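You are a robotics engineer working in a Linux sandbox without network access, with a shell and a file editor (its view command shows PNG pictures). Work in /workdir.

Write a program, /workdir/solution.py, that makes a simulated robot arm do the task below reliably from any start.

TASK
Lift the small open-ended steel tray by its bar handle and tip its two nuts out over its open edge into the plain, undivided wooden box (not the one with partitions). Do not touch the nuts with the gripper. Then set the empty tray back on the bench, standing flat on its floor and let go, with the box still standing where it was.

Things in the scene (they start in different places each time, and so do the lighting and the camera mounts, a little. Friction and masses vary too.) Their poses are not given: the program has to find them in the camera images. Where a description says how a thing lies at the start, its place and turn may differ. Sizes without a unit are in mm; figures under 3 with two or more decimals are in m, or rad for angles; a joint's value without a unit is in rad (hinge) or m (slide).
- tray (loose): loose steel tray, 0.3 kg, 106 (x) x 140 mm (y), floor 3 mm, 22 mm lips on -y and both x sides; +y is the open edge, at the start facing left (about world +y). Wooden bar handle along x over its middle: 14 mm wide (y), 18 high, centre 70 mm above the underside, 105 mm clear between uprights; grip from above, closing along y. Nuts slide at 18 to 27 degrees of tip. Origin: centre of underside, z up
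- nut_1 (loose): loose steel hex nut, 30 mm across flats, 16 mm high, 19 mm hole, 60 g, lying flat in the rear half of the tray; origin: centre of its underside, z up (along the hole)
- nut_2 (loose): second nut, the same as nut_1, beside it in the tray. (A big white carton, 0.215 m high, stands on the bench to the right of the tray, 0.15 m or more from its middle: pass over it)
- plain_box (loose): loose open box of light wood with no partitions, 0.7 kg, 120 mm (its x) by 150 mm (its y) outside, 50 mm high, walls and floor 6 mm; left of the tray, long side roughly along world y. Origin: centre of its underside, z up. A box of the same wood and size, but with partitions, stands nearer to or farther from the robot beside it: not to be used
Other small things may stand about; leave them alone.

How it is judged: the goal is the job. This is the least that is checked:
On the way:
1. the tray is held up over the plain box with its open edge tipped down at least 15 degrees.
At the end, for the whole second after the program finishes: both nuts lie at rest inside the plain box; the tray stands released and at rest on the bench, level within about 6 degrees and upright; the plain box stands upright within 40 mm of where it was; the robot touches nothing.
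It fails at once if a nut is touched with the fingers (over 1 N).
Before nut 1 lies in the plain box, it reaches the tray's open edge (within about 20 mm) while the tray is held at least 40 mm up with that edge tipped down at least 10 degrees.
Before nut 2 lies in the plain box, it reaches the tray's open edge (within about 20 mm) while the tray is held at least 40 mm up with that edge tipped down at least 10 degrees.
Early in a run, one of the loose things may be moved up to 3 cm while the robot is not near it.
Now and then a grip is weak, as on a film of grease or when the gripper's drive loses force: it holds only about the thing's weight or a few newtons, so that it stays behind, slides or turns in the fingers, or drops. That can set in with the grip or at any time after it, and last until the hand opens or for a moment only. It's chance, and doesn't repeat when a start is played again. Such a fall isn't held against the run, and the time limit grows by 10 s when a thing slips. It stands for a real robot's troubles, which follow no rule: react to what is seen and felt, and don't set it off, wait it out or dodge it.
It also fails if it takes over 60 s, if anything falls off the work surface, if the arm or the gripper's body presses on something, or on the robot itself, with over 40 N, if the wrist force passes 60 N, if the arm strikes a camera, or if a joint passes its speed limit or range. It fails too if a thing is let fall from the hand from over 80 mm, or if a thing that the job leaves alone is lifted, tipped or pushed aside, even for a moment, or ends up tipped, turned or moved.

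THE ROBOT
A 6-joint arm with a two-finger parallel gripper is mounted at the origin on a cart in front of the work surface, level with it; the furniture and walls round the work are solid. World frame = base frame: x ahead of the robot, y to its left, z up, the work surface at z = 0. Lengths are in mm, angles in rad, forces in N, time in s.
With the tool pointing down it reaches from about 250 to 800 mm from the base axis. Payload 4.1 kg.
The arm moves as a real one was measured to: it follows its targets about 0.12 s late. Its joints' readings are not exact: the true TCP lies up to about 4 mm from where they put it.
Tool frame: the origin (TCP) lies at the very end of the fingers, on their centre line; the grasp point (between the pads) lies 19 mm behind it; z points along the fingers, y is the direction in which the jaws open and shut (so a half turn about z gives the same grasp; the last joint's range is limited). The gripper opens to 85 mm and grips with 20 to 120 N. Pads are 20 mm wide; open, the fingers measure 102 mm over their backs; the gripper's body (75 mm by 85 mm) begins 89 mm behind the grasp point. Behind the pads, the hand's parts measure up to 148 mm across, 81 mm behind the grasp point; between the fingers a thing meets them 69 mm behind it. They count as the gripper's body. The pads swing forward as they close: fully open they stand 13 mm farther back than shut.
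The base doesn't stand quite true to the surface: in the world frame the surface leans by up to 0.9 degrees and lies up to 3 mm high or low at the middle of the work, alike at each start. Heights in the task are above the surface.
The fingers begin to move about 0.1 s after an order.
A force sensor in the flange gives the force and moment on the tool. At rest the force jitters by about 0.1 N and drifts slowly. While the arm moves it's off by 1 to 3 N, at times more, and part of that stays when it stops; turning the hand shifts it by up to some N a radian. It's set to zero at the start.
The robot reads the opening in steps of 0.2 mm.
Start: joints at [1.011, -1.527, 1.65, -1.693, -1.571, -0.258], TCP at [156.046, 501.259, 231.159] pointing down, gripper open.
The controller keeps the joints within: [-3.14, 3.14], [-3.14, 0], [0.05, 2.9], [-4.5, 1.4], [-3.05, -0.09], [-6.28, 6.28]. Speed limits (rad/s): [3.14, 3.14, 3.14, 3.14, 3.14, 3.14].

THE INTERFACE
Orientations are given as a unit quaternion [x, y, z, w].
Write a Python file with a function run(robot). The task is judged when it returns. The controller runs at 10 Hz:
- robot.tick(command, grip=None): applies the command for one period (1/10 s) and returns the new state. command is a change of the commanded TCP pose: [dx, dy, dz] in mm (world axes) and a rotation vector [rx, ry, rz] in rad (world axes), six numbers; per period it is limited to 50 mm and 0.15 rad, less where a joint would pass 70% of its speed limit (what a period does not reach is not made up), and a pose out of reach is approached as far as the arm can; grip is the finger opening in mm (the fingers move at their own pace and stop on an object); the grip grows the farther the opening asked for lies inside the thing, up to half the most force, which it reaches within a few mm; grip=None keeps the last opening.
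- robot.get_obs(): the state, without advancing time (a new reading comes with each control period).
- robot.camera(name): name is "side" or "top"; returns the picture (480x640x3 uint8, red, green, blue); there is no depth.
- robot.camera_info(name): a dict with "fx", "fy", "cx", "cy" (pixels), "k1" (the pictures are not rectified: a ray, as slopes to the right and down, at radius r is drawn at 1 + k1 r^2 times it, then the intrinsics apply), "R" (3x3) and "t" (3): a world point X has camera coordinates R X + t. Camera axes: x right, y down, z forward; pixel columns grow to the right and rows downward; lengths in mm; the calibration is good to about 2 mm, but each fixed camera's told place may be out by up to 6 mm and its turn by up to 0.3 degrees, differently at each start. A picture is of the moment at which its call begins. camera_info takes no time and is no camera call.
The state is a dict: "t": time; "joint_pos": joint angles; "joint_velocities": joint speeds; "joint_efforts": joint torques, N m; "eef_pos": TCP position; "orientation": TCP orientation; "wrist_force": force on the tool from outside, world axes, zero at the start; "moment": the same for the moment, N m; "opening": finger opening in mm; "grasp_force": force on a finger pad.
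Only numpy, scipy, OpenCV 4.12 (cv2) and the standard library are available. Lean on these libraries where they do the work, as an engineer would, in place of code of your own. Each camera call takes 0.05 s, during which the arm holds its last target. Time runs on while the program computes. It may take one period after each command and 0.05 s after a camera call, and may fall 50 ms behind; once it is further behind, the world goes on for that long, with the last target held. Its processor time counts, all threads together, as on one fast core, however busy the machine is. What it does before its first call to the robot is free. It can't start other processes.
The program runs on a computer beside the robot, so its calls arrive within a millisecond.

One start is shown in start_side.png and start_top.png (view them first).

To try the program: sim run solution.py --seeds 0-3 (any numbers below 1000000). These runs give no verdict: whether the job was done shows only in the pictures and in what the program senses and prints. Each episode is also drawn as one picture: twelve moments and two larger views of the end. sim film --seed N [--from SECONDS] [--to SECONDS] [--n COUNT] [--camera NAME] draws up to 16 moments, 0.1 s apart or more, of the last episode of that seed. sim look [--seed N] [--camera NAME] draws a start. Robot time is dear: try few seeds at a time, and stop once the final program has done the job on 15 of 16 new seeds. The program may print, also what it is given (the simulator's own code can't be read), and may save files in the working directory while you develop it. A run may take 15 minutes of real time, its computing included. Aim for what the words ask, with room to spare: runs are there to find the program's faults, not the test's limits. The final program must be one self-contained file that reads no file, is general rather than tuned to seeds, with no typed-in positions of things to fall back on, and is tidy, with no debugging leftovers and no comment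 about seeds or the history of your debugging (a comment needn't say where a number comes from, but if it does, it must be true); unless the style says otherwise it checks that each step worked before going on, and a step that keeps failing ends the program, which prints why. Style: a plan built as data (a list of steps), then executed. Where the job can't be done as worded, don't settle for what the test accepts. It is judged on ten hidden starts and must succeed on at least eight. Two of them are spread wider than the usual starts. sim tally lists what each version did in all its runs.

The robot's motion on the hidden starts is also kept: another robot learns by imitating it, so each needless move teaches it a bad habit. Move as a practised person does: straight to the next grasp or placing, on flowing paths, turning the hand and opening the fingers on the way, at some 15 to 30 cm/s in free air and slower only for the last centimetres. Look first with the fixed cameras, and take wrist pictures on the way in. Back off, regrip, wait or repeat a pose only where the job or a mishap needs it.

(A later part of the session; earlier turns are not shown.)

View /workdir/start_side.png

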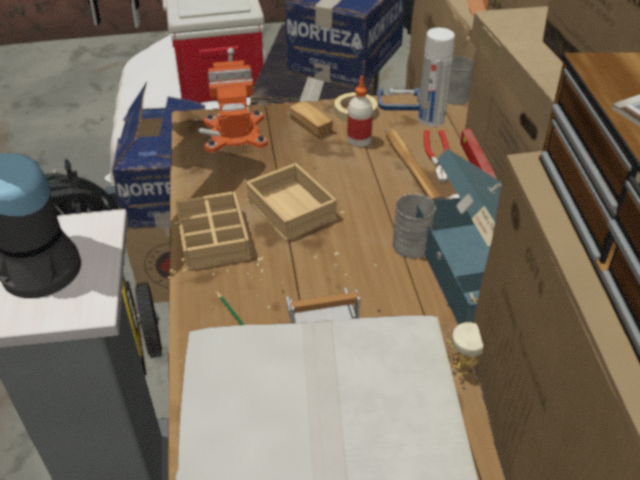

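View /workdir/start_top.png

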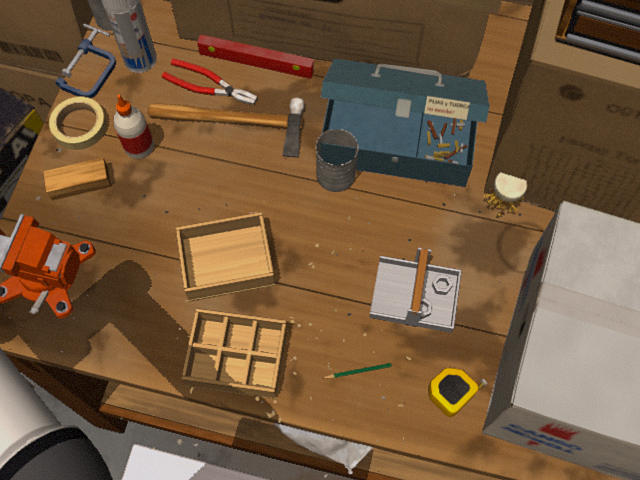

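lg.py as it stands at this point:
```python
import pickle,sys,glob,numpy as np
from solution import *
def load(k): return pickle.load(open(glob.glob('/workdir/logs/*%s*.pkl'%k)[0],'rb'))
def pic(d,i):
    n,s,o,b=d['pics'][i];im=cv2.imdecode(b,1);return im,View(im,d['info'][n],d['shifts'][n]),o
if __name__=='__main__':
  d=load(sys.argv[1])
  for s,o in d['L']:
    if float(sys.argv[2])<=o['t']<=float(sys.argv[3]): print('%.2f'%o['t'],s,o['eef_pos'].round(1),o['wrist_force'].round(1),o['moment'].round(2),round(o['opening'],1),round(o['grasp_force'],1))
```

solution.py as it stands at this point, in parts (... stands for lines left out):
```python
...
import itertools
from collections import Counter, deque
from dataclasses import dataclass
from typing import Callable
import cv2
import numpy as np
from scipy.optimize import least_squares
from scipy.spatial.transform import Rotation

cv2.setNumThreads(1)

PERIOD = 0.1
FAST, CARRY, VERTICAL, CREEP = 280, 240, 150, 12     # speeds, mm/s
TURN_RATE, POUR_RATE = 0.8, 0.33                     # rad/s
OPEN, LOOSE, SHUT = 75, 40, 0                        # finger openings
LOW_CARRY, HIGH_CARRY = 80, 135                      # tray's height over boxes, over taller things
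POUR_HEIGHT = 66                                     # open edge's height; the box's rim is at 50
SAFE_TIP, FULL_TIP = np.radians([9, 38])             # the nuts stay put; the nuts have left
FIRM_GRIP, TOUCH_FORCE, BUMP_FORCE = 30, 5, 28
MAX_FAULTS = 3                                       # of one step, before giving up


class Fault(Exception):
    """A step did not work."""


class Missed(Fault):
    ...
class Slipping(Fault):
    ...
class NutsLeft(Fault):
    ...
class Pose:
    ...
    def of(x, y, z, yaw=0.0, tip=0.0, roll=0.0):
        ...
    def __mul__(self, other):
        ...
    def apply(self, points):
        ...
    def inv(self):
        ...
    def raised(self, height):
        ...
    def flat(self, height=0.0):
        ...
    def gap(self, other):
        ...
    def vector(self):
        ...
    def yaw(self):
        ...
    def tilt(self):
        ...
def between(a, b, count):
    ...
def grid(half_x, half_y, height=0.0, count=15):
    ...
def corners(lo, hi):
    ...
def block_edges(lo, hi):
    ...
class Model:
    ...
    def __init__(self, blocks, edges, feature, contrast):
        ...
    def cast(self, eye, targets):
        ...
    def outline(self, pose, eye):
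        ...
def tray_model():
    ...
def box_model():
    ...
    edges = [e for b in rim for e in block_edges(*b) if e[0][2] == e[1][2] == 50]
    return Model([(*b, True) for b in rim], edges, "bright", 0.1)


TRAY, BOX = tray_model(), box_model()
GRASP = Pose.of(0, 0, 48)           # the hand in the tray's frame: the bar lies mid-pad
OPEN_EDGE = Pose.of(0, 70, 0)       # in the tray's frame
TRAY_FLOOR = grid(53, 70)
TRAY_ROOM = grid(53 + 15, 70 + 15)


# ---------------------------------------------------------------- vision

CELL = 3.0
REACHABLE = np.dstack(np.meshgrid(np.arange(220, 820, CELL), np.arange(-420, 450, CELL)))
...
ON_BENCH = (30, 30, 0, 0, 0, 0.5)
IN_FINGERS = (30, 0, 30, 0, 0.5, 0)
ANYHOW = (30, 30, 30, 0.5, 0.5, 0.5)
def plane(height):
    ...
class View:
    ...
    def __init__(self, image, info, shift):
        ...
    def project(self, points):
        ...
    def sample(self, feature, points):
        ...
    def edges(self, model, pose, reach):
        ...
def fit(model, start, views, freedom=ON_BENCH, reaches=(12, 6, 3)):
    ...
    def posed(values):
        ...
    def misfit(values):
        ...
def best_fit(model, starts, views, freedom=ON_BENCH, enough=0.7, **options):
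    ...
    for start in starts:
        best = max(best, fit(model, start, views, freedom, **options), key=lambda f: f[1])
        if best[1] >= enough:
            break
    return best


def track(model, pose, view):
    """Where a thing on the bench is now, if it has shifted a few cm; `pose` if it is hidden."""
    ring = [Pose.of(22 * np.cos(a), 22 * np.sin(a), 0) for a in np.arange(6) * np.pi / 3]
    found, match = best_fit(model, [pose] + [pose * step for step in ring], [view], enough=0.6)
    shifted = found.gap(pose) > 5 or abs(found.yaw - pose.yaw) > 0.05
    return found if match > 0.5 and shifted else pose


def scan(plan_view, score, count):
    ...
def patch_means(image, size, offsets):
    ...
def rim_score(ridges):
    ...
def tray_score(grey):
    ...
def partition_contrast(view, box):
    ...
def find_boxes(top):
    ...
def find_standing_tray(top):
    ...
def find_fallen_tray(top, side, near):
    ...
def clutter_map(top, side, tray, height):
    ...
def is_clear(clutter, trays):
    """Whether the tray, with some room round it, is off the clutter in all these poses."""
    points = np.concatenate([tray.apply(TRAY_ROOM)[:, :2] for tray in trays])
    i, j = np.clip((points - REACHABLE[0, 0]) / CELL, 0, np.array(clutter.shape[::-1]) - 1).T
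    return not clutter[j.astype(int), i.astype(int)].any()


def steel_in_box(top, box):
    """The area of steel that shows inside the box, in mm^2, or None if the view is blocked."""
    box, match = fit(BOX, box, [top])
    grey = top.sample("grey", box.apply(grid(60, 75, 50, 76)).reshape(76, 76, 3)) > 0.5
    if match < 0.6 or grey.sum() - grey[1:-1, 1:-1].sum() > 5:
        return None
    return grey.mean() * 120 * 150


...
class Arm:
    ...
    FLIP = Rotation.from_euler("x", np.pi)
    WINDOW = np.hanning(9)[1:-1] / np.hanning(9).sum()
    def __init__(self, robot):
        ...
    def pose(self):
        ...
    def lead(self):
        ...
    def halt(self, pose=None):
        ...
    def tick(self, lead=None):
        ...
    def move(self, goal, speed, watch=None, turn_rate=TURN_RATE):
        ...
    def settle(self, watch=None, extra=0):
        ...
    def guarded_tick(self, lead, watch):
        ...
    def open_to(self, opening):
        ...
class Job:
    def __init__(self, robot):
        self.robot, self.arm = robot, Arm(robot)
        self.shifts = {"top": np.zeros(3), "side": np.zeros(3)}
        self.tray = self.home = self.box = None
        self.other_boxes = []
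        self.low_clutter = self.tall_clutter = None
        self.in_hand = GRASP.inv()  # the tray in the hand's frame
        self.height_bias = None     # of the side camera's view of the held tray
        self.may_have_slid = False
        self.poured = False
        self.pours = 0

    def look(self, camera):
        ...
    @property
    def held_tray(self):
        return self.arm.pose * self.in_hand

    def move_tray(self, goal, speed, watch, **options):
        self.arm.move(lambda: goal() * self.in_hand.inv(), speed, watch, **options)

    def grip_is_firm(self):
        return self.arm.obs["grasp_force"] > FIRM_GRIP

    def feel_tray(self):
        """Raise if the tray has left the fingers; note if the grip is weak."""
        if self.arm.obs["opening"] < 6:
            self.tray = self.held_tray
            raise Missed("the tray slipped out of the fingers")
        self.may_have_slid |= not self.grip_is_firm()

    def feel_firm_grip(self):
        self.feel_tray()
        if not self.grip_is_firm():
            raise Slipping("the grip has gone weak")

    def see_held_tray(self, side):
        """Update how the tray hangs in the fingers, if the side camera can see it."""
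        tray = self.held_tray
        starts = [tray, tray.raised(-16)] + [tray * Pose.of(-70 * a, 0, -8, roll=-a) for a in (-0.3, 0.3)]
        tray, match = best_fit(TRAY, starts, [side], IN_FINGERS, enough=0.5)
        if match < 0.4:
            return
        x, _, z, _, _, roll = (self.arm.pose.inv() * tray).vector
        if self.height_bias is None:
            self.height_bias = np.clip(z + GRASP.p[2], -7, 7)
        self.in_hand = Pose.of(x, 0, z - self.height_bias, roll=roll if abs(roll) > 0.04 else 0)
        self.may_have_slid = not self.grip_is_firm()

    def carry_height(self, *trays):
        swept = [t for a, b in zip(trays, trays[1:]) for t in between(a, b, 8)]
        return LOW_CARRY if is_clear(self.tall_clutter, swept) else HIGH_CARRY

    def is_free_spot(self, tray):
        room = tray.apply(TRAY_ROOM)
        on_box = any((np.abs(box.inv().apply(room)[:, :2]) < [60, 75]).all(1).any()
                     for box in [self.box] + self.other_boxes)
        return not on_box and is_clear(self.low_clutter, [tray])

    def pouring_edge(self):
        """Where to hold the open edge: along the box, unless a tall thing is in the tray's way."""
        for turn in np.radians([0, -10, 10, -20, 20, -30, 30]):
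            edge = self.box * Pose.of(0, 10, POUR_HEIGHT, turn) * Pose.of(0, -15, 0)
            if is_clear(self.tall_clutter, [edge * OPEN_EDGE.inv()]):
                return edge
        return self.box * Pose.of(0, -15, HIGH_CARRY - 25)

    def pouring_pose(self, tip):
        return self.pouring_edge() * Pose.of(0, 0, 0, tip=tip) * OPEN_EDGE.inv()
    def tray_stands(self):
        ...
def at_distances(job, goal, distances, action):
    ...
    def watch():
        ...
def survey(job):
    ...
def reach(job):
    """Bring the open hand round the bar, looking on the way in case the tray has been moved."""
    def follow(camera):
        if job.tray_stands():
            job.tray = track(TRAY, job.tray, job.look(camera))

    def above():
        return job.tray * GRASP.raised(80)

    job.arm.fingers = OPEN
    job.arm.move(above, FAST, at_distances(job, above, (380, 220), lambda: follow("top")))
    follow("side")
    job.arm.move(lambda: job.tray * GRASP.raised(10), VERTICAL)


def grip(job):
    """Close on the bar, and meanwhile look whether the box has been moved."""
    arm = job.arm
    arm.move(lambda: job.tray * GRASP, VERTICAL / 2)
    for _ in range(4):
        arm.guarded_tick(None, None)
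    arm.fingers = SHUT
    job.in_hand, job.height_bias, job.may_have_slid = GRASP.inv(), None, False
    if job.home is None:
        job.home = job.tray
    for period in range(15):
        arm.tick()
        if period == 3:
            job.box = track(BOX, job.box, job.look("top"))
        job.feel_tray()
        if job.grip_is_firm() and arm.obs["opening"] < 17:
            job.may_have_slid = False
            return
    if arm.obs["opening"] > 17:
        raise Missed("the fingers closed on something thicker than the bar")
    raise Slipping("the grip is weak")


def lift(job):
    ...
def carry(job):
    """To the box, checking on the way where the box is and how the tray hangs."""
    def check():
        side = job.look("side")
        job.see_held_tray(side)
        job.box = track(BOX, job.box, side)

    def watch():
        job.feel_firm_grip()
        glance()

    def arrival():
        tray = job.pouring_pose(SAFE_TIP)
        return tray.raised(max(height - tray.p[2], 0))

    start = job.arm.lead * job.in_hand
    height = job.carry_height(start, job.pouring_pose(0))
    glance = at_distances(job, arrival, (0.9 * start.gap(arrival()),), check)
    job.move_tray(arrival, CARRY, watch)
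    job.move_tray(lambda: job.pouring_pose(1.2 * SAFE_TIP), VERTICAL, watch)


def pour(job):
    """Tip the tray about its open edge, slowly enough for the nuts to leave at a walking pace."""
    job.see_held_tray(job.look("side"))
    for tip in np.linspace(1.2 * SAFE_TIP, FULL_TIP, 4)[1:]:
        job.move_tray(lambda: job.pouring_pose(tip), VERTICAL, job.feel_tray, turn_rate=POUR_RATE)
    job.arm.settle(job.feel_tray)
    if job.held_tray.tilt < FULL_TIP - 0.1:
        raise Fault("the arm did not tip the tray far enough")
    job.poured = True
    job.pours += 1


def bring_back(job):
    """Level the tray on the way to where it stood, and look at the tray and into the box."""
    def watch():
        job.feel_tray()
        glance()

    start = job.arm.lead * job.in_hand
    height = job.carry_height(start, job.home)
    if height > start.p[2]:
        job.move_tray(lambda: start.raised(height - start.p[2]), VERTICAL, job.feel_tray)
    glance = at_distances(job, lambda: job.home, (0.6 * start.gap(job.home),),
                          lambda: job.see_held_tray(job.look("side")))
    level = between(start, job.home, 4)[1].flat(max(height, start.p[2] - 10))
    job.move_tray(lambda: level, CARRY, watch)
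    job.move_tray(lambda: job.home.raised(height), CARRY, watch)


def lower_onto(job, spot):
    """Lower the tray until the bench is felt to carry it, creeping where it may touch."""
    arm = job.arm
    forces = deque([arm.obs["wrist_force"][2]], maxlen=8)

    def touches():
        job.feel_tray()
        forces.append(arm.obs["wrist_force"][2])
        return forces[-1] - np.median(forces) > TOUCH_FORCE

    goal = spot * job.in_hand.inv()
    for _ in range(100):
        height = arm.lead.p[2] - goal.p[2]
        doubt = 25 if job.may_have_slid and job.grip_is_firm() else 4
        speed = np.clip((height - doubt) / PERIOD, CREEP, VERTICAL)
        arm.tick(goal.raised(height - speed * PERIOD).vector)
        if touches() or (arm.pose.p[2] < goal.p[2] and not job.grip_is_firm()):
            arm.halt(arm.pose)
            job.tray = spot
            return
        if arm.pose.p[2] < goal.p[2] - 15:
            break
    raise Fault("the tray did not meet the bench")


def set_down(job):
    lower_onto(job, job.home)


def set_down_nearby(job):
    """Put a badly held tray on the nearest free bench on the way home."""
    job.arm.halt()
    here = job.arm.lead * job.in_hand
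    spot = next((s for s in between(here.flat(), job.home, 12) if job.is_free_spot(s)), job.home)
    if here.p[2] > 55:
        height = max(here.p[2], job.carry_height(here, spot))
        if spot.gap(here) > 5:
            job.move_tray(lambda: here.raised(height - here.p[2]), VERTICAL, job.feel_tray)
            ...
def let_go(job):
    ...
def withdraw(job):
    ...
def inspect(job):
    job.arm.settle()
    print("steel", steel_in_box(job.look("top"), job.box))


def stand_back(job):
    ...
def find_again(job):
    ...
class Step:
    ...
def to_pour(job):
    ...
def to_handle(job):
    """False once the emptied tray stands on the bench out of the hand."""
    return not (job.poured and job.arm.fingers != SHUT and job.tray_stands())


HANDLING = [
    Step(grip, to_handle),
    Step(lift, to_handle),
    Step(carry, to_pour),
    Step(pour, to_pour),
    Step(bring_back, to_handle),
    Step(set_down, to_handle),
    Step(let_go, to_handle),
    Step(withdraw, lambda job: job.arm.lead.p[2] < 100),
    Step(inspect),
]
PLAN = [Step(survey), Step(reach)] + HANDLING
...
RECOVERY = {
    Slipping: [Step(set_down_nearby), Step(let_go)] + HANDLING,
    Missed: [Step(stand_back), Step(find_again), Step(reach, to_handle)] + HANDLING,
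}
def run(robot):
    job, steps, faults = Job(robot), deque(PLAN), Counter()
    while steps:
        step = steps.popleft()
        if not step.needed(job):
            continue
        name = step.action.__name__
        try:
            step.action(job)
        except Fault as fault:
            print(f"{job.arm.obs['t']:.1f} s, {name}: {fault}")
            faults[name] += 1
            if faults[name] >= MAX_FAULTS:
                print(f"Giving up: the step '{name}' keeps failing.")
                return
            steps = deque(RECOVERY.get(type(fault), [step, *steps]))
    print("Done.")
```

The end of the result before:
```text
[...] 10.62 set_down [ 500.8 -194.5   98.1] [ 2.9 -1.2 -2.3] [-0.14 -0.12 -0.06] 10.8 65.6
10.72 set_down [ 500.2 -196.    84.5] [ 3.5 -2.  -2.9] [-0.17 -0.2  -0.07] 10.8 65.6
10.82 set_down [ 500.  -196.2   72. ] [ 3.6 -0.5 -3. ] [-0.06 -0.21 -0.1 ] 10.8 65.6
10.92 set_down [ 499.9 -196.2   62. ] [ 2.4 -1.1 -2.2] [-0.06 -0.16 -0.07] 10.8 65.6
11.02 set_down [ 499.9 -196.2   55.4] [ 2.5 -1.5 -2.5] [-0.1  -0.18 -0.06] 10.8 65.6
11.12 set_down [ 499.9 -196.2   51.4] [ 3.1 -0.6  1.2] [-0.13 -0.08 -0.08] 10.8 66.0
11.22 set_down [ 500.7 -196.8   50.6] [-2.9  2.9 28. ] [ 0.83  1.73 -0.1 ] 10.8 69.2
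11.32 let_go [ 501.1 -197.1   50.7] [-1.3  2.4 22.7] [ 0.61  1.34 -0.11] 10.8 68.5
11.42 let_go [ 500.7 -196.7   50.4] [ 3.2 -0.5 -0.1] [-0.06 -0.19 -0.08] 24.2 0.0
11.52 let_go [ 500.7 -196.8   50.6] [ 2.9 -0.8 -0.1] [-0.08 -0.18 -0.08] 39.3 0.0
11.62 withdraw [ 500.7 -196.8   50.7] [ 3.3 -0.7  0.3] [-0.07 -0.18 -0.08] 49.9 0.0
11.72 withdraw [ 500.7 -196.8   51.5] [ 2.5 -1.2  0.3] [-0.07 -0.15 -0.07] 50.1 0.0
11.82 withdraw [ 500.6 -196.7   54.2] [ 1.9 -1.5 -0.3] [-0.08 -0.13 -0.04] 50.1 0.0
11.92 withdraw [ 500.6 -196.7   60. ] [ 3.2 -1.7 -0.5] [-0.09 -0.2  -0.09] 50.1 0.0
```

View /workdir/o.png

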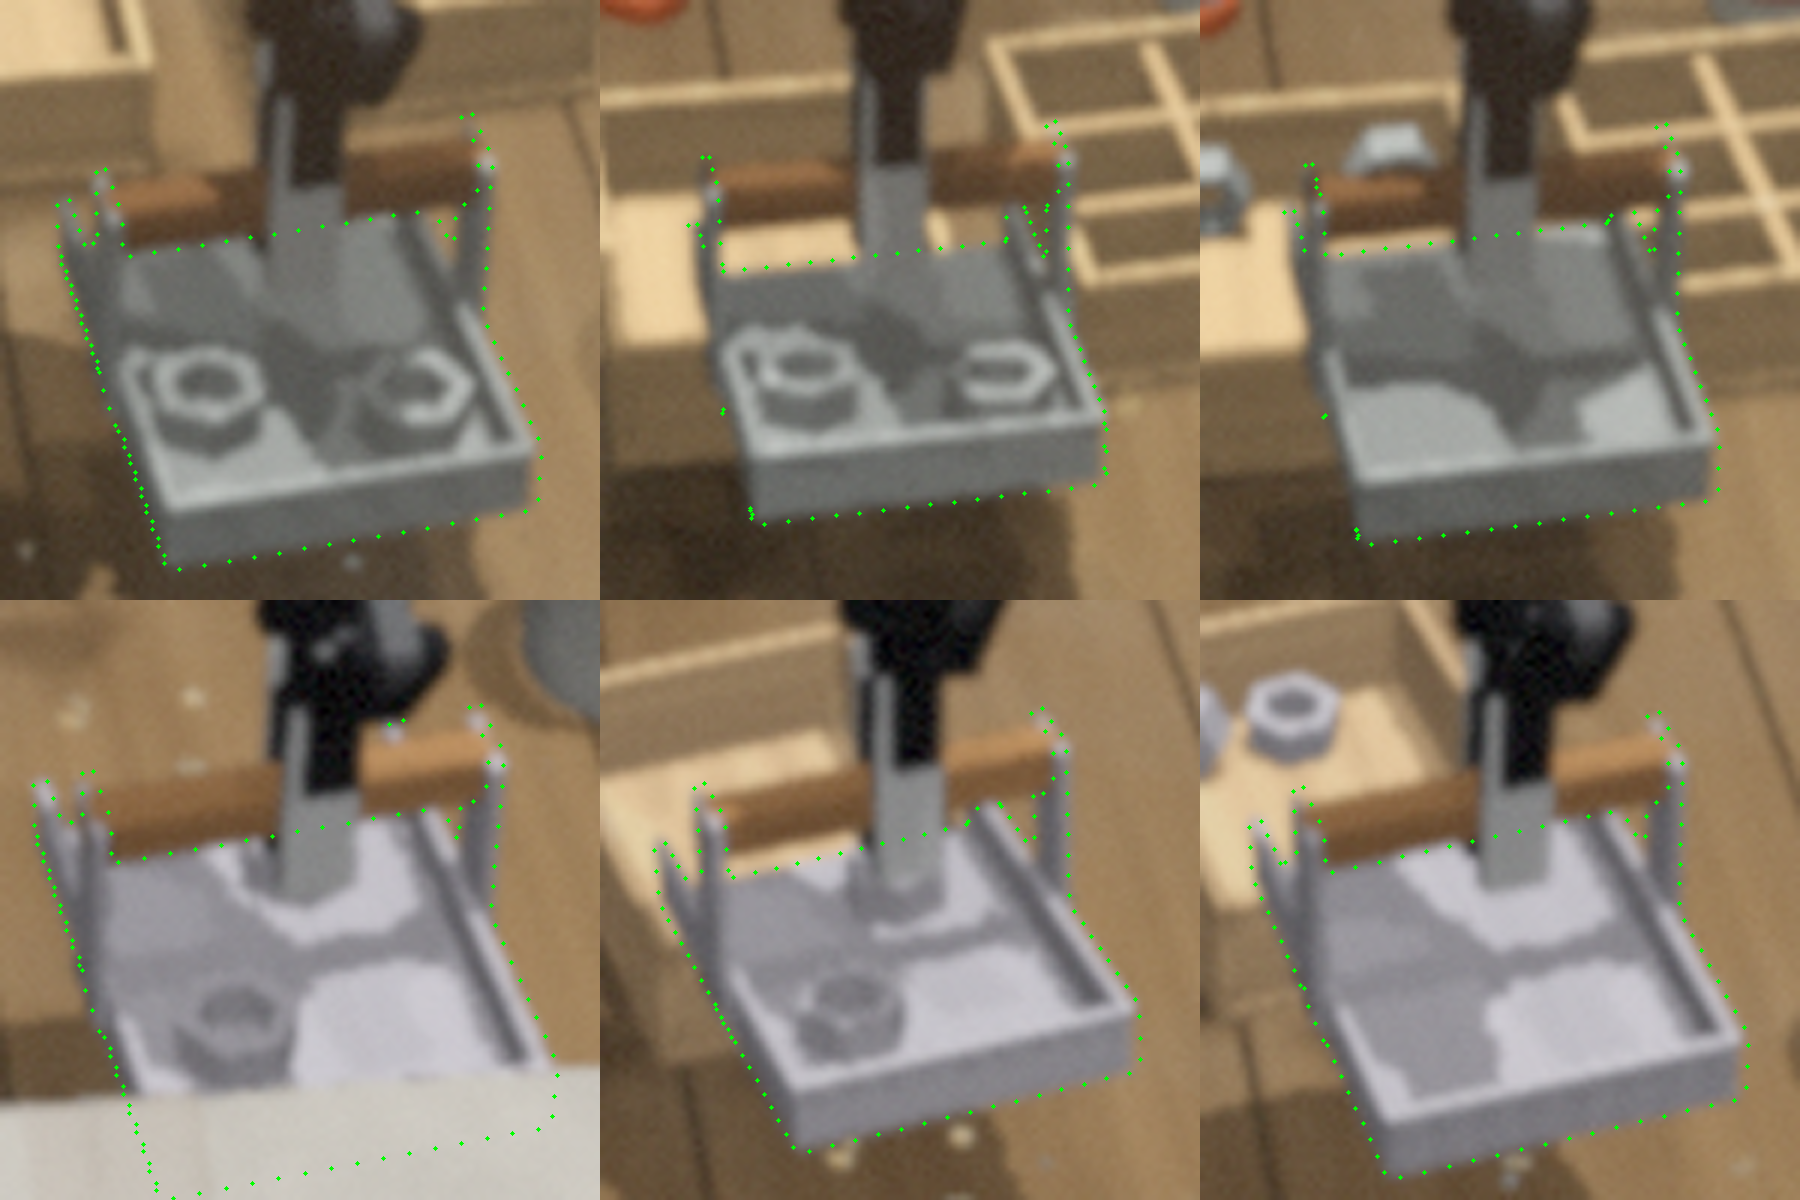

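```bash
cd /workdir; python3 - <<'E'
from lg import *
for k in ('744672346','732835296','486366621'):
    d=load(k);print(k,' '.join('%s:%.0f/%.1f'%(s[0],o['grasp_force'],o['opening']) for s,o in d['L'] if o['opening']<20))
    print([ (round(o['eef_pos'][2],1),round(o['wrist_force'][2],1)) for s,o in d['L'] if s=='set_down'][-8:])
E
sim film --seed 5 --from 6.2 --to 9.2 --n 16 --camera top
```

View /workdir/pics/film_26_6.png

```text
744672346 g:61/11.3 l:60/11.3 l:60/11.3 l:38/12.3 l:66/10.8 l:66/10.8 c:66/10.8 c:66/10.8 c:66/10.8 c:66/10.8 c:66/10.8 c:66/10.8 c:66/10.8 c:66/10.8 c:66/10.8 c:66/10.8 p:66/10.8 p:66/10.8 p:66/10.8 p:66/10.8 p:66/10.8 p:66/10.8 p:66/10.8 p:66/10.8 p:66/10.8 p:66/10.8 p:66/10.8 p:66/10.8 p:66/10.8 p:66/10.8 p:66/10.8 p:66/10.8 p:66/10.8 p:66/10.8 p:66/10.8 p:66/10.8 p:66/10.8 b:66/10.8 b:66/10.8 b:66/10.8 b:66/10.8 b:66/10.8 b:66/10.8 b:66/10.8 b:66/10.8 b:66/10.8 b:66/10.8 b:66/10.8 b:66/10.8 b:66/10.8 b:66/10.8 s:66/10.8 s:66/10.8 s:66/10.8 s:66/10.8 s:66/10.8 s:66/10.8 s:66/10.8 s:66/10.8 s:66/10.8 s:66/10.8 s:66/10.8 s:69/10.8 l:69/10.8
[(np.float64(110.7), np.float64(-2.2)), (np.float64(98.1), np.float64(-2.3)), (np.float64(84.5), np.float64(-2.9)), (np.float64(72.0), np.float64(-3.0)), (np.float64(62.0), np.float64(-2.2)), (np.float64(55.4), np.float64(-2.5)), (np.float64(51.4), np.float64(1.2)), (np.float64(50.6), np.float64(28.0))]
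732835296 g:61/11.3 l:61/11.3 l:60/11.3 l:60/11.3 l:60/11.3 l:60/11.3 c:60/11.3 c:60/11.3 c:60/11.3 c:60/11.3 c:60/11.3 c:60/11.3 c:60/11.3 c:60/11.3 c:60/11.3 c:60/11.3 c:60/11.3 p:60/11.3 p:60/11.3 p:60/11.3 p:60/11.3 p:60/11.3 p:60/11.3 p:60/11.3 p:60/11.3 p:60/11.3 p:60/11.3 p:60/11.3 p:60/11.3 p:60/11.3 p:60/11.3 p:60/11.3 p:60/11.3 p:60/11.3 p:60/11.3 p:60/11.3 p:60/11.3 p:60/11.3 b:60/11.3 b:60/11.3 b:60/11.3 b:60/11.3 b:60/11.3 b:60/11.3 b:60/11.3 b:60/11.3 b:60/11.3 b:60/11.3 b:60/11.3 b:60/11.3 b:60/11.3 b:60/11.3 b:60/11.3 s:60/11.3 s:60/11.3 s:60/11.3 s:60/11.3 s:60/11.3 s:60/11.3 s:60/11.3 s:60/11.3 s:60/11.3 s:60/11.3 s:60/11.3 s:60/11.3 s:61/11.3 l:61/11.3
[(np.float64(98.9), np.float64(-2.0)), (np.float64(85.3), np.float64(-2.2)), (np.float64(72.8), np.float64(-2.9)), (np.float64(62.8), np.float64(-3.3)), (np.float64(56.1), np.float64(-3.4)), (np.float64(52.2), np.float64(-2.6)), (np.float64(50.1), np.float64(-2.2)), (np.float64(49.0), np.float64(3.1))]
486366621 g:61/11.3 l:61/11.3 l:60/11.3 l:60/11.3 l:60/11.3 l:60/11.3 c:60/11.3 c:60/11.3 c:60/11.3 c:60/11.3 c:60/11.3 c:60/11.3 c:60/11.3 c:60/11.3 c:60/11.3 c:60/11.3 c:60/11.3 c:58/11.3 c:60/11.2 c:60/11.2 p:60/11.2 p:60/11.2 p:60/11.2 p:60/11.2 p:60/11.2 p:60/11.2 p:60/11.2 p:60/11.2 p:60/11.2 p:60/11.2 p:60/11.2 p:60/11.2 p:60/11.2 p:60/11.2 p:60/11.2 p:60/11.2 p:60/11.2 p:60/11.2 p:60/11.2 p:60/11.2 p:60/11.2 b:60/11.2 b:60/11.2 b:60/11.2 b:60/11.2 b:60/11.2 b:60/11.2 b:60/11.2 b:60/11.2 b:60/11.2 b:60/11.2 b:60/11.2 b:60/11.2 b:60/11.2 b:60/11.2 b:60/11.2 b:60/11.2 b:60/11.2 s:60/11.2 s:60/11.2 s:60/11.2 s:60/11.2 s:60/11.2 s:60/11.2 s:60/11.2 s:60/11.2 s:60/11.2 s:60/11.2 s:60/11.2 s:61/11.2 s:61/11.2 l:61/11.2
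[(np.float64(100.5), np.float64(-1.5)), (np.float64(87.0), np.float64(-2.3)), (np.float64(74.5), np.float64(-2.3)), (np.float64(64.6), np.float64(-2.4)), (np.float64(57.8), np.float64(-3.3)), (np.float64(53.9), np.float64(-2.1)), (np.float64(52.0), np.float64(2.0)), (np.float64(51.1), np.float64(7.9))]
picture: /workdir/pics/part_2_5.png
```

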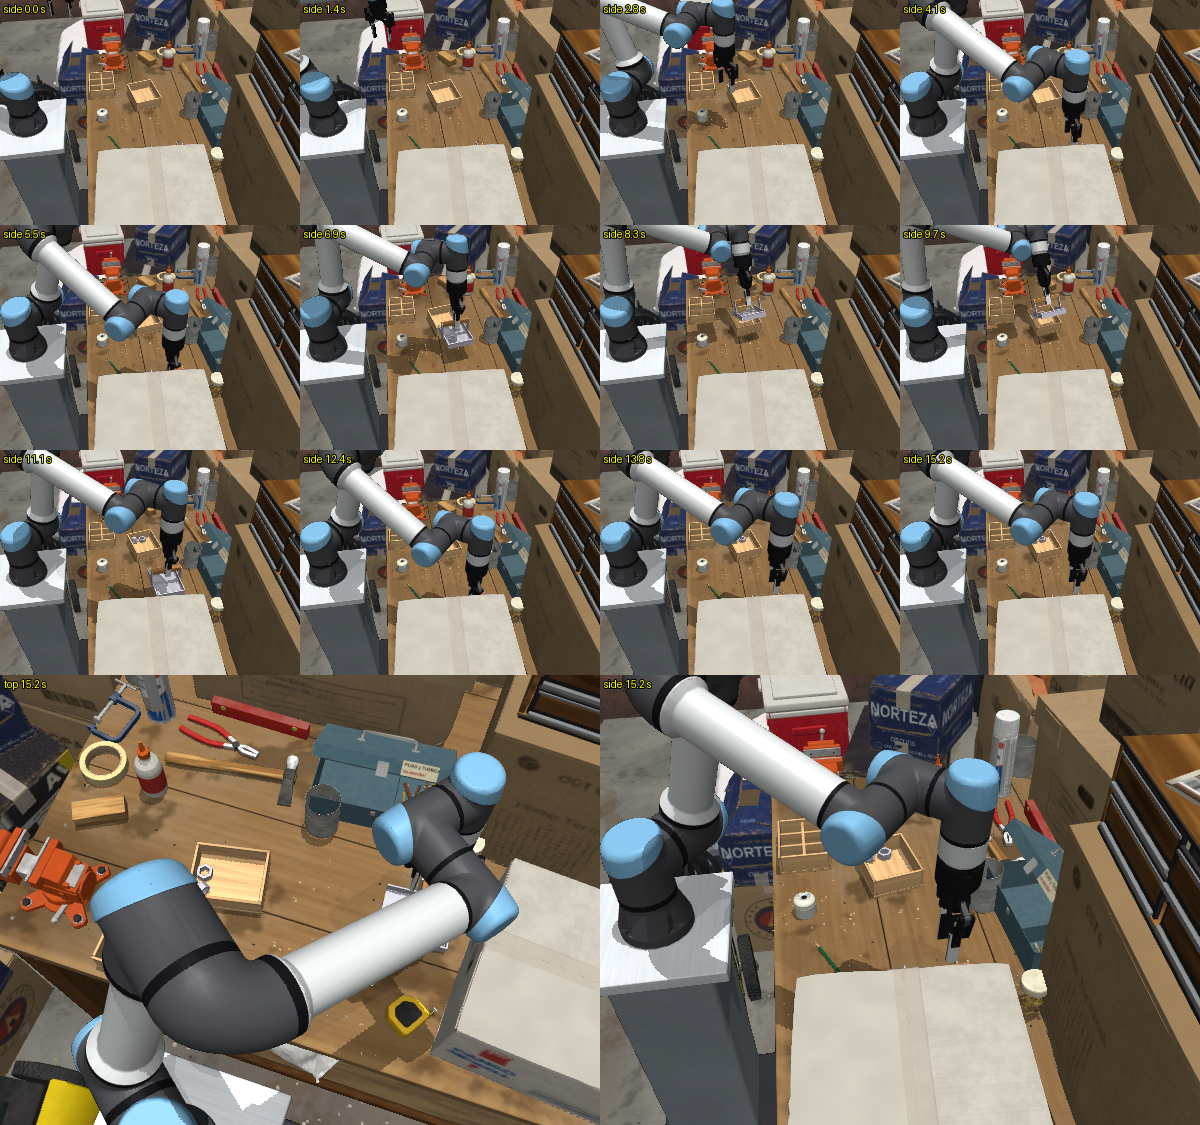

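```bash
cd /workdir; python3 - <<'E'
s=open('solution.py').read()
def rep(a,b):
    global s
    assert s.count(a)==1,a
    s=s.replace(a,b)
def block(a,b,new):
    global s
    i=s.index(a);j=s.index(b,i);s=s[:i]+new+s[j:]
rep("280, 240, 150, 12 ","280, 240, 150, 16 ")
rep("= 30, 5, 28","= 50, 4.5, 28")
rep("MAX_FAULTS = 3 ","MAX_FAULTS = 4 ")
block("def track(","def scan(",'''def track(model, pose, view, tolerance=5):
    """Where a thing on the bench is now, if it has shifted a few cm; `pose` if it is hidden."""
    _, unmoved = fit(model, pose, [view], reaches=(6, 3))
    if unmoved > 0.6:
        return pose
    ring = [pose * Pose.of(22 * np.cos(a), 22 * np.sin(a), 0) for a in np.arange(6) * np.pi / 3]
    found, match = best_fit(model, [pose] + ring, [view], enough=0.6)
    return found if match > max(0.4, unmoved + 0.1) and found.gap(pose) > tolerance else pose


''')
block("def steel_in_box(","# ------",'''def nuts_in_box(view, box):
    """How many nuts show in the box, and whether nothing blocks the view of it."""
    box, match = fit(BOX, box, [view])
    points = box.apply(grid(60, 75, 50, 76)).reshape(76, 76, 3)
    _, labels = cv2.connectedComponents((view.sample("not wood", points) > 0.5).astype(np.uint8))
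    ray = box.p - view.eye
    areas = np.bincount(labels.ravel()) * 120 * 150 / labels.size * -ray[2] / np.linalg.norm(ray)
    # What reaches across the rim is in front of the box, not in it.
    in_front = set(np.r_[labels[0], labels[-1], labels[:, 0], labels[:, -1]]) - {0}
    blobs = [areas[i] for i in range(1, len(areas)) if i not in in_front and areas[i] > 0.2 * NUT_AREA]
    count = sum(1 if area < 1.35 * NUT_AREA else 2 for area in blobs)
    print("   blobs", np.round(blobs), match, [round(areas[i]) for i in in_front])
    return count, match > 0.6 and sum(areas[i] for i in in_front) < 0.1 * NUT_AREA


''')
rep("TRAY_FLOOR =","NUT_AREA = 650                      # mm^2, as seen at a slant\nTRAY_FLOOR =")
rep('''        self.may_have_slid = False
        self.poured = False
        self.pours = 0
''','''        self.weak_periods = 0       # for how long the grip has been weak
        self.may_have_slid = False  # by an amount that no picture has shown yet
        self.poured = self.poured_before = False
        self.nuts_seen = 0
''')
block("    def grip_is_firm","    def carry_height",'''    def feel_tray(self):
        """Raise if the tray has left the fingers; note if the grip is weak."""
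        if self.arm.obs["opening"] < 6:
            self.tray = self.held_tray
            raise Missed("the tray slipped out of the fingers")
        weak = self.arm.obs["grasp_force"] < FIRM_GRIP
        self.weak_periods = self.weak_periods + 1 if weak else 0
        self.may_have_slid |= weak

    def feel_firm_grip(self, patience=0):
        self.feel_tray()
        if self.weak_periods > patience:
            raise Slipping("the grip has gone weak")

    def see_held_tray(self, side):
        """Update how the tray hangs in the fingers, if the side camera can see it."""
        tray = self.held_tray
        rolled = [tray * Pose.of(-70 * roll, 0, -8, roll=-roll) for roll in (-0.3, 0.3)]
        tray, match = best_fit(TRAY, [tray, tray.raised(-16)] + rolled, [side], IN_FINGERS, enough=0.5)
        if match < 0.4:
            return
        x, _, z, _, _, roll = (self.arm.pose.inv() * tray).vector
        rise = z + GRASP.p[2]
        if self.height_bias is None and not self.may_have_slid and rise > -8:
            self.height_bias = rise
        if self.height_bias is None:
            self.may_have_slid = True
        else:
            rise -= self.height_bias
            self.may_have_slid = self.weak_periods > 0
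        self.in_hand = Pose.of(x, 0, (rise if rise < -4 else 0) - GRASP.p[2],
                               roll=roll if abs(roll) > 0.06 else 0)

    def count_nuts(self, view):
        """Note the nuts seen in the box; returns whether the view of it was clear."""
        count, clear = nuts_in_box(view, self.box)
        self.nuts_seen = max(self.nuts_seen, count)
        return clear

''')
rep('''    def follow(camera):
        if job.tray_stands():
            job.tray = track(TRAY, job.tray, job.look(camera))
''','''    def follow(camera, tolerance):
        if job.tray_stands():
            job.tray = track(TRAY, job.tray, job.look(camera), tolerance)
''')
rep('(380, 220), lambda: follow("top")','(380, 190), lambda: follow("top", 5)')
rep('follow("side")','follow("side", 15)')
rep('''    job.in_hand, job.height_bias, job.may_have_slid = GRASP.inv(), None, False
''','''    job.in_hand, job.height_bias = GRASP.inv(), None
''')
rep('''        if period == 3:
            job.box = track(BOX, job.box, job.look("top"))
''','''        if period in (1, 2):
            job.box = track(BOX, job.box, job.look("side" if period == 1 else "top"))
''')
rep('job.grip_is_firm() and arm.obs["opening"] < 17','not job.weak_periods and arm.obs["opening"] < 17')
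rep('''        job.feel_firm_grip()
        glance()''','''        job.feel_firm_grip(patience=1)
        glance()''')
rep('''        job.box = track(BOX, job.box, side)
''','''        job.box = track(BOX, job.box, side)
        if job.in_hand.p[2] < -GRASP.p[2] - 15 or job.in_hand.tilt > 0.15:
            raise Slipping("the tray has shifted in the fingers")
''')
rep("(0.9 * start.gap(arrival()),)","(0.8 * start.gap(arrival()),)")
rep("Pose.of(0, 10, POUR_HEIGHT, turn)","Pose.of(0, 7, POUR_HEIGHT, turn)")
rep('''    job.pours += 1
''','')
block("def bring_back","def set_down(",'''def bring_back(job):
    """Level the tray on the way to where it stood, checking how it hangs."""
    def check():
        side = job.look("side")
        job.see_held_tray(side)
        job.count_nuts(side)

    def watch():
        job.feel_tray()
        glance()

    start = job.arm.lead * job.in_hand
    height = job.carry_height(start, job.home)
    if height > start.p[2] + 5:
        job.move_tray(lambda: start.raised(height - start.p[2]), VERTICAL, job.feel_tray)
    glance = at_distances(job, lambda: job.home, (0.6 * start.gap(job.home),), check)
    level = between(start, job.home, 4)[1].flat(max(height, start.p[2] - 10))
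    job.move_tray(lambda: level, CARRY, watch)
    job.move_tray(lambda: job.home.raised(height), CARRY, watch)


def check_nuts(job):
    """Pour once more if a clear view of the box lacks a nut."""
    if job.count_nuts(job.look("top")) and job.nuts_seen < 2 and not job.poured_before:
        job.poured, job.poured_before = False, True
        raise NutsLeft("the box does not show both nuts")


def lower_onto(job, spot):
    """Lower the tray until the bench is felt to carry it, creeping where it may touch."""
    arm = job.arm
    goal, as_grasped = spot * job.in_hand.inv(), (spot * GRASP).p[2]
    forces = []
    while arm.pose.p[2] > as_grasped - 12:
        job.feel_tray()
        forces.append(arm.obs["wrist_force"][2])
        touches = forces[-1] - np.median(forces) > TOUCH_FORCE
        # A weak grip lets the bar slide back up the pads with hardly any force.
        if touches or (job.weak_periods and arm.pose.p[2] < as_grasped):
            arm.halt(arm.pose)
            job.tray = spot
            return
        creep_from = as_grasped + 28 if job.may_have_slid else goal.p[2] + 7
        z = arm.lead.p[2]
        z -= np.clip(z - creep_from, CREEP * PERIOD, VERTICAL * PERIOD)
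        arm.tick(goal.raised(max(z, as_grasped - 14) - goal.p[2]).vector)
    raise Fault("the tray did not meet the bench")


''')
rep('''    job.arm.settle()
    print("steel", steel_in_box(job.look("top"), job.box))
''','''    """Come to rest and say what the cameras show of the result."""
    job.arm.settle()
    clear = [job.count_nuts(job.look(camera)) for camera in ("top", "side")]
    if job.nuts_seen >= 2:
        print("Both nuts were seen in the box, and the tray is back on the bench.")
    else:
        reason = "the job has failed" if clear[0] else "the arm is in the way"
        print(f"The tray is back, but only {job.nuts_seen} of 2 nuts showed in the box: {reason}.")
''')
rep("    Step(set_down, to_handle),","    Step(check_nuts, lambda job: to_handle(job) and job.nuts_seen < 2),\n    Step(set_down, to_handle),")
rep("HANDLING,\n}","HANDLING,\n    NutsLeft: HANDLING[2:],\n}")
rep('''    print("Done.")\n''','')
open('solution.py','w').write(s)
E
python3 mkdev.py; sim run dev.py --seeds 20-25 | grep -v survey.side
```

```text
seed 20: ran (14.6 s, 0.4 s of it while the program computed)
  peaks (forces smoothed over 0.04 s; joint_speed as a share of its limit): {'wrist_N': 11.18, 'joint_speed': 0.26}
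  printed:
       fit t=3.2 reach side TRAY (528 -197 0.0 | -7.8 -0.0 0.0) -> (530 -190 0.0 | -5.5 -0.0 0.0) q0.30 55ms
       fit t=4.5 grip side BOX (528 135 0.0 | 3.0 -0.0 0.0) -> (566 135 0.0 | 20.5 -0.0 0.0) q0.17 50ms
       fit t=4.7 grip top BOX (528 135 0.0 | 3.0 -0.0 0.0) -> (528 135 0.0 | 2.9 -0.0 0.0) q0.56 53ms
       fit t=6.1 carry side TRAY (529 -129 79.2 | -4.9 2.4 0.1) -> (529 -129 77.7 | -4.9 2.4 -1.4) q0.59 9ms
       fit t=6.1 carry side BOX (528 135 0.0 | 3.0 -0.0 0.0) -> (528 133 0.0 | 3.3 -0.0 0.0) q0.45 45ms
       fit t=6.7 pour side TRAY (530 -14 79.5 | -0.0 6.5 0.1) -> (530 -14 76.1 | -0.0 6.5 -0.7) q0.59 10ms
       fit t=10.1 bring_back side TRAY (530 -45 95.5 | -1.7 1.4 0.1) -> (530 -46 92.2 | -1.7 1.4 -0.8) q0.53 9ms
       blobs [974.] 0.4652777777777778 [4230]
       blobs [620. 853.] 0.6111111111111112 []
       blobs [893.] 0.16666666666666666 [3291]
    Both nuts were seen in the box, and the tray is back on the bench.
    survey@0.0 reach@0.0 grip@3.7 lift@4.8 carry@5.3 pour@6.6 bring_back@8.8 set_down@10.3 let_go@11.6 withdraw@11.9 inspect@12.4 end 13.125 bias -1.5209237120638903 inhand (-0 0 -48.0 | -0.0 -0.0 0.0)
    /workdir/logs/1799214450693056205.pkl
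seed 21: ran (13.91 s, 0.31 s of it while the program computed)
  peaks (forces smoothed over 0.04 s; joint_speed as a share of its limit): {'wrist_N': 11.26, 'joint_speed': 0.26}
  printed:
       fit t=4.3 grip side BOX (523 163 0.0 | 11.6 -0.0 0.0) -> (523 163 0.0 | 11.5 -0.0 0.0) q0.36 46ms
       fit t=5.7 carry side TRAY (558 -59 78.2 | -3.3 2.2 0.0) -> (557 -58 85.4 | -3.3 2.2 -0.9) q0.79 12ms
       fit t=5.7 carry side BOX (523 163 0.0 | 11.6 -0.0 0.0) -> (524 164 0.0 | 11.7 -0.0 0.0) q0.54 48ms
       fit t=6.1 pour side TRAY (547 12 79.4 | 3.9 5.5 0.1) -> (549 13 85.3 | 3.9 5.5 -1.8) q0.76 11ms
       fit t=9.5 bring_back side TRAY (549 6 95.0 | 2.5 1.4 0.1) -> (548 6 101.0 | 2.5 1.4 -2.0) q0.77 11ms
       blobs [608. 408.] 0.4722222222222222 [3914]
       blobs [400. 637.] 0.875 []
       blobs [585. 923.] 0.6736111111111112 [10]
    Both nuts were seen in the box, and the tray is back on the bench.
    survey@0.0 reach@0.0 grip@3.5 lift@4.5 carry@5.0 pour@6.0 bring_back@8.2 set_down@9.6 let_go@10.9 withdraw@11.2 inspect@11.7 end 12.4333 bias 7.258387746624578 inhand (0 0 -48.0 | -0.0 -0.0 0.0)
    /workdir/logs/1799214449848866485.pkl
seed 22: ran (15.12 s, 0.53 s of it while the program computed)
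  peaks (forces smoothed over 0.04 s; joint_speed as a share of its limit): {'wrist_N': 10.57, 'joint_speed': 0.31}
  printed:
       fit t=3.3 reach side TRAY (510 -206 0.0 | 6.8 -0.0 0.0) -> (511 -200 0.0 | 7.1 -0.0 0.0) q0.44 60ms
       fit t=4.6 grip side BOX (399 153 0.0 | 13.6 -0.0 0.0) -> (400 153 0.0 | 13.8 -0.0 0.0) q0.32 43ms
       fit t=4.8 grip top BOX (399 153 0.0 | 13.6 -0.0 0.0) -> (399 153 0.0 | 13.5 -0.0 0.0) q0.59 43ms
       fit t=6.2 carry side TRAY (489 -142 79.4 | 8.3 2.0 0.0) -> (490 -142 82.7 | 8.3 2.0 -1.3) q0.74 12ms
       fit t=6.2 carry side BOX (399 153 0.0 | 13.6 -0.0 0.0) -> (399 153 0.0 | 13.5 -0.0 0.0) q0.57 42ms
       fit t=7.0 pour side TRAY (440 10 79.6 | 12.0 6.8 0.1) -> (439 11 83.2 | 12.0 6.8 -1.9) q0.80 10ms
       fit t=10.4 bring_back side TRAY (454 -31 96.4 | 10.8 1.4 0.1) -> (453 -30 100.5 | 10.8 1.4 -1.1) q0.78 14ms
       blobs [1781.] 0.4652777777777778 [1680]
       blobs [1353.] 0.8263888888888888 []
       blobs [1754.] 0.5694444444444444 [206]
    Both nuts were seen in the box, and the tray is back on the bench.
    survey@0.0 reach@0.0 grip@3.8 lift@4.9 carry@5.4 pour@6.9 bring_back@9.1 set_down@10.8 let_go@12.1 withdraw@12.4 inspect@12.9 end 13.625 bias 3.295277751522775 inhand (0 0 -48.0 | -0.0 -0.0 0.0)
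    /workdir/logs/1799214455889433335.pkl
seed 23: ran (14.92 s, 0.28 s of it while the program computed)
  peaks (forces smoothed over 0.04 s; joint_speed as a share of its limit): {'wrist_N': 14.4, 'joint_speed': 0.26}
  printed:
       fit t=3.4 reach side TRAY (491 -253 0.0 | -28.2 -0.0 0.0) -> (493 -250 0.0 | -27.8 -0.0 0.0) q0.21 53ms
       fit t=4.7 grip side BOX (574 80 0.0 | -12.8 -0.0 0.0) -> (574 80 0.0 | -12.1 -0.0 0.0) q0.42 41ms
       fit t=6.3 carry side TRAY (508 -185 79.2 | -24.1 2.4 0.1) -> (508 -185 78.5 | -24.1 2.4 -0.5) q0.75 8ms
       fit t=6.8 pour side TRAY (538 -68 79.4 | -17.1 6.5 0.1) -> (538 -68 78.0 | -17.1 6.5 -0.8) q0.62 11ms
       fit t=10.3 bring_back side TRAY (531 -96 95.9 | -19.3 1.4 0.1) -> (531 -96 95.2 | -19.3 1.4 -1.2) q0.65 10ms
       blobs [] 0.4930555555555556 [4829]
       blobs [1511.] 0.8680555555555556 [244]
       blobs [1508.] 0.9027777777777778 []
       blobs [] 0.4375 [8450]
    Both nuts were seen in the box, and the tray is back on the bench.
    survey@0.0 reach@0.0 grip@3.9 lift@5.0 carry@5.5 pour@6.8 bring_back@8.9 check_nuts@10.6 set_down@10.6 let_go@11.9 withdraw@12.2 inspect@12.7 end 13.4333 bias -0.7570915372224363 inhand (0 0 -48.0 | -0.0 -0.0 0.0)
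    /workdir/logs/1799214456703223297.pkl
seed 24: ran (13.97 s, 0.42 s of it while the program computed)
  peaks (forces smoothed over 0.04 s; joint_speed as a share of its limit): {'wrist_N': 11.92, 'joint_speed': 0.26}
  printed:
       fit t=4.4 grip side BOX (582 119 0.0 | 20.9 -0.0 0.0) -> (582 119 0.0 | 21.0 -0.0 0.0) q0.40 43ms
       fit t=5.9 carry side TRAY (562 -80 78.2 | -8.2 2.6 0.0) -> (562 -80 85.0 | -8.2 2.6 -2.3) q0.67 8ms
       fit t=5.9 carry side BOX (582 119 0.0 | 20.9 -0.0 0.0) -> (582 119 0.0 | 21.5 -0.0 0.0) q0.46 43ms
       fit t=6.2 pour side TRAY (569 -33 79.4 | -4.7 5.1 0.1) -> (569 -33 85.0 | -4.7 5.1 -1.9) q0.67 11ms
       fit t=9.6 bring_back side TRAY (568 -33 94.2 | -5.2 1.4 0.1) -> (568 -33 100.6 | -5.2 1.4 -2.4) q0.58 11ms
       blobs [] 0.4236111111111111 [6366]
       blobs [774. 526.] 0.5902777777777778 [394, 3761]
       blobs [774. 520.] 0.8958333333333334 []
       blobs [838.] 0.5138888888888888 [3799]
    Both nuts were seen in the box, and the tray is back on the bench.
    survey@0.0 reach@0.0 grip@3.7 lift@4.7 carry@5.2 pour@6.1 bring_back@8.3 check_nuts@9.6 set_down@9.6 let_go@11.0 withdraw@11.3 inspect@11.8 end 12.4833 bias 6.850540928717379 inhand (-0 0 -48.0 | -0.0 -0.0 0.0)
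    /workdir/logs/1799214474784192249.pkl
seed 25: ran (15.47 s, 0.47 s of it while the program computed)
  peaks (forces smoothed over 0.04 s; joint_speed as a share of its limit): {'wrist_N': 13.76, 'joint_speed': 0.25}
  printed:
       fit t=3.3 reach side TRAY (513 -192 0.0 | -21.7 -0.0 0.0) -> (509 -188 0.0 | -22.0 -0.0 0.0) q0.31 68ms
       fit t=4.6 grip side BOX (490 233 0.0 | 15.4 -0.0 0.0) -> (517 247 0.0 | 22.7 -0.0 0.0) q0.21 48ms
       fit t=6.2 carry side TRAY (511 -100 79.5 | -12.0 2.3 0.0) -> (509 -100 84.3 | -12.0 2.3 -0.6) q0.60 11ms
       fit t=6.3 carry side BOX (490 233 0.0 | 15.4 -0.0 0.0) -> (489 233 0.0 | 15.1 -0.0 0.0) q0.38 43ms
       fit t=7.1 pour side TRAY (509 86 79.6 | 7.7 7.1 0.1) -> (510 87 84.7 | 7.7 7.1 -1.0) q0.80 9ms
       fit t=10.7 bring_back side TRAY (509 25 96.6 | 0.5 1.2 0.1) -> (508 25 101.7 | 0.5 1.2 -1.0) q0.67 11ms
       blobs [1673.] 0.4305555555555556 [1600, 2, 4, 4]
       blobs [1087.] 0.8888888888888888 []
       blobs [1672.] 0.4722222222222222 [2, 829, 58]
    Both nuts were seen in the box, and the tray is back on the bench.
    survey@0.0 reach@0.0 grip@3.8 lift@4.9 carry@5.4 pour@7.1 bring_back@9.2 set_down@11.2 let_go@12.5 withdraw@12.8 inspect@13.3 end 13.9833 bias 4.79446322899345 inhand (-2 0 -48.0 | -0.0 -0.0 0.0)
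    /workdir/logs/1799214476675409076.pkl
seed 20 drawn, picture: /workdir/pics/film_32_20.png
seed 21 drawn, picture: /workdir/pics/film_32_21.png
seed 22 drawn, picture: /workdir/pics/film_32_22.png
seed 23 drawn, picture: /workdir/pics/film_32_23.png
seed 24 drawn, picture: /workdir/pics/film_32_24.png
seed 25 drawn, picture: /workdir/pics/film_32_25.png
6 run
```

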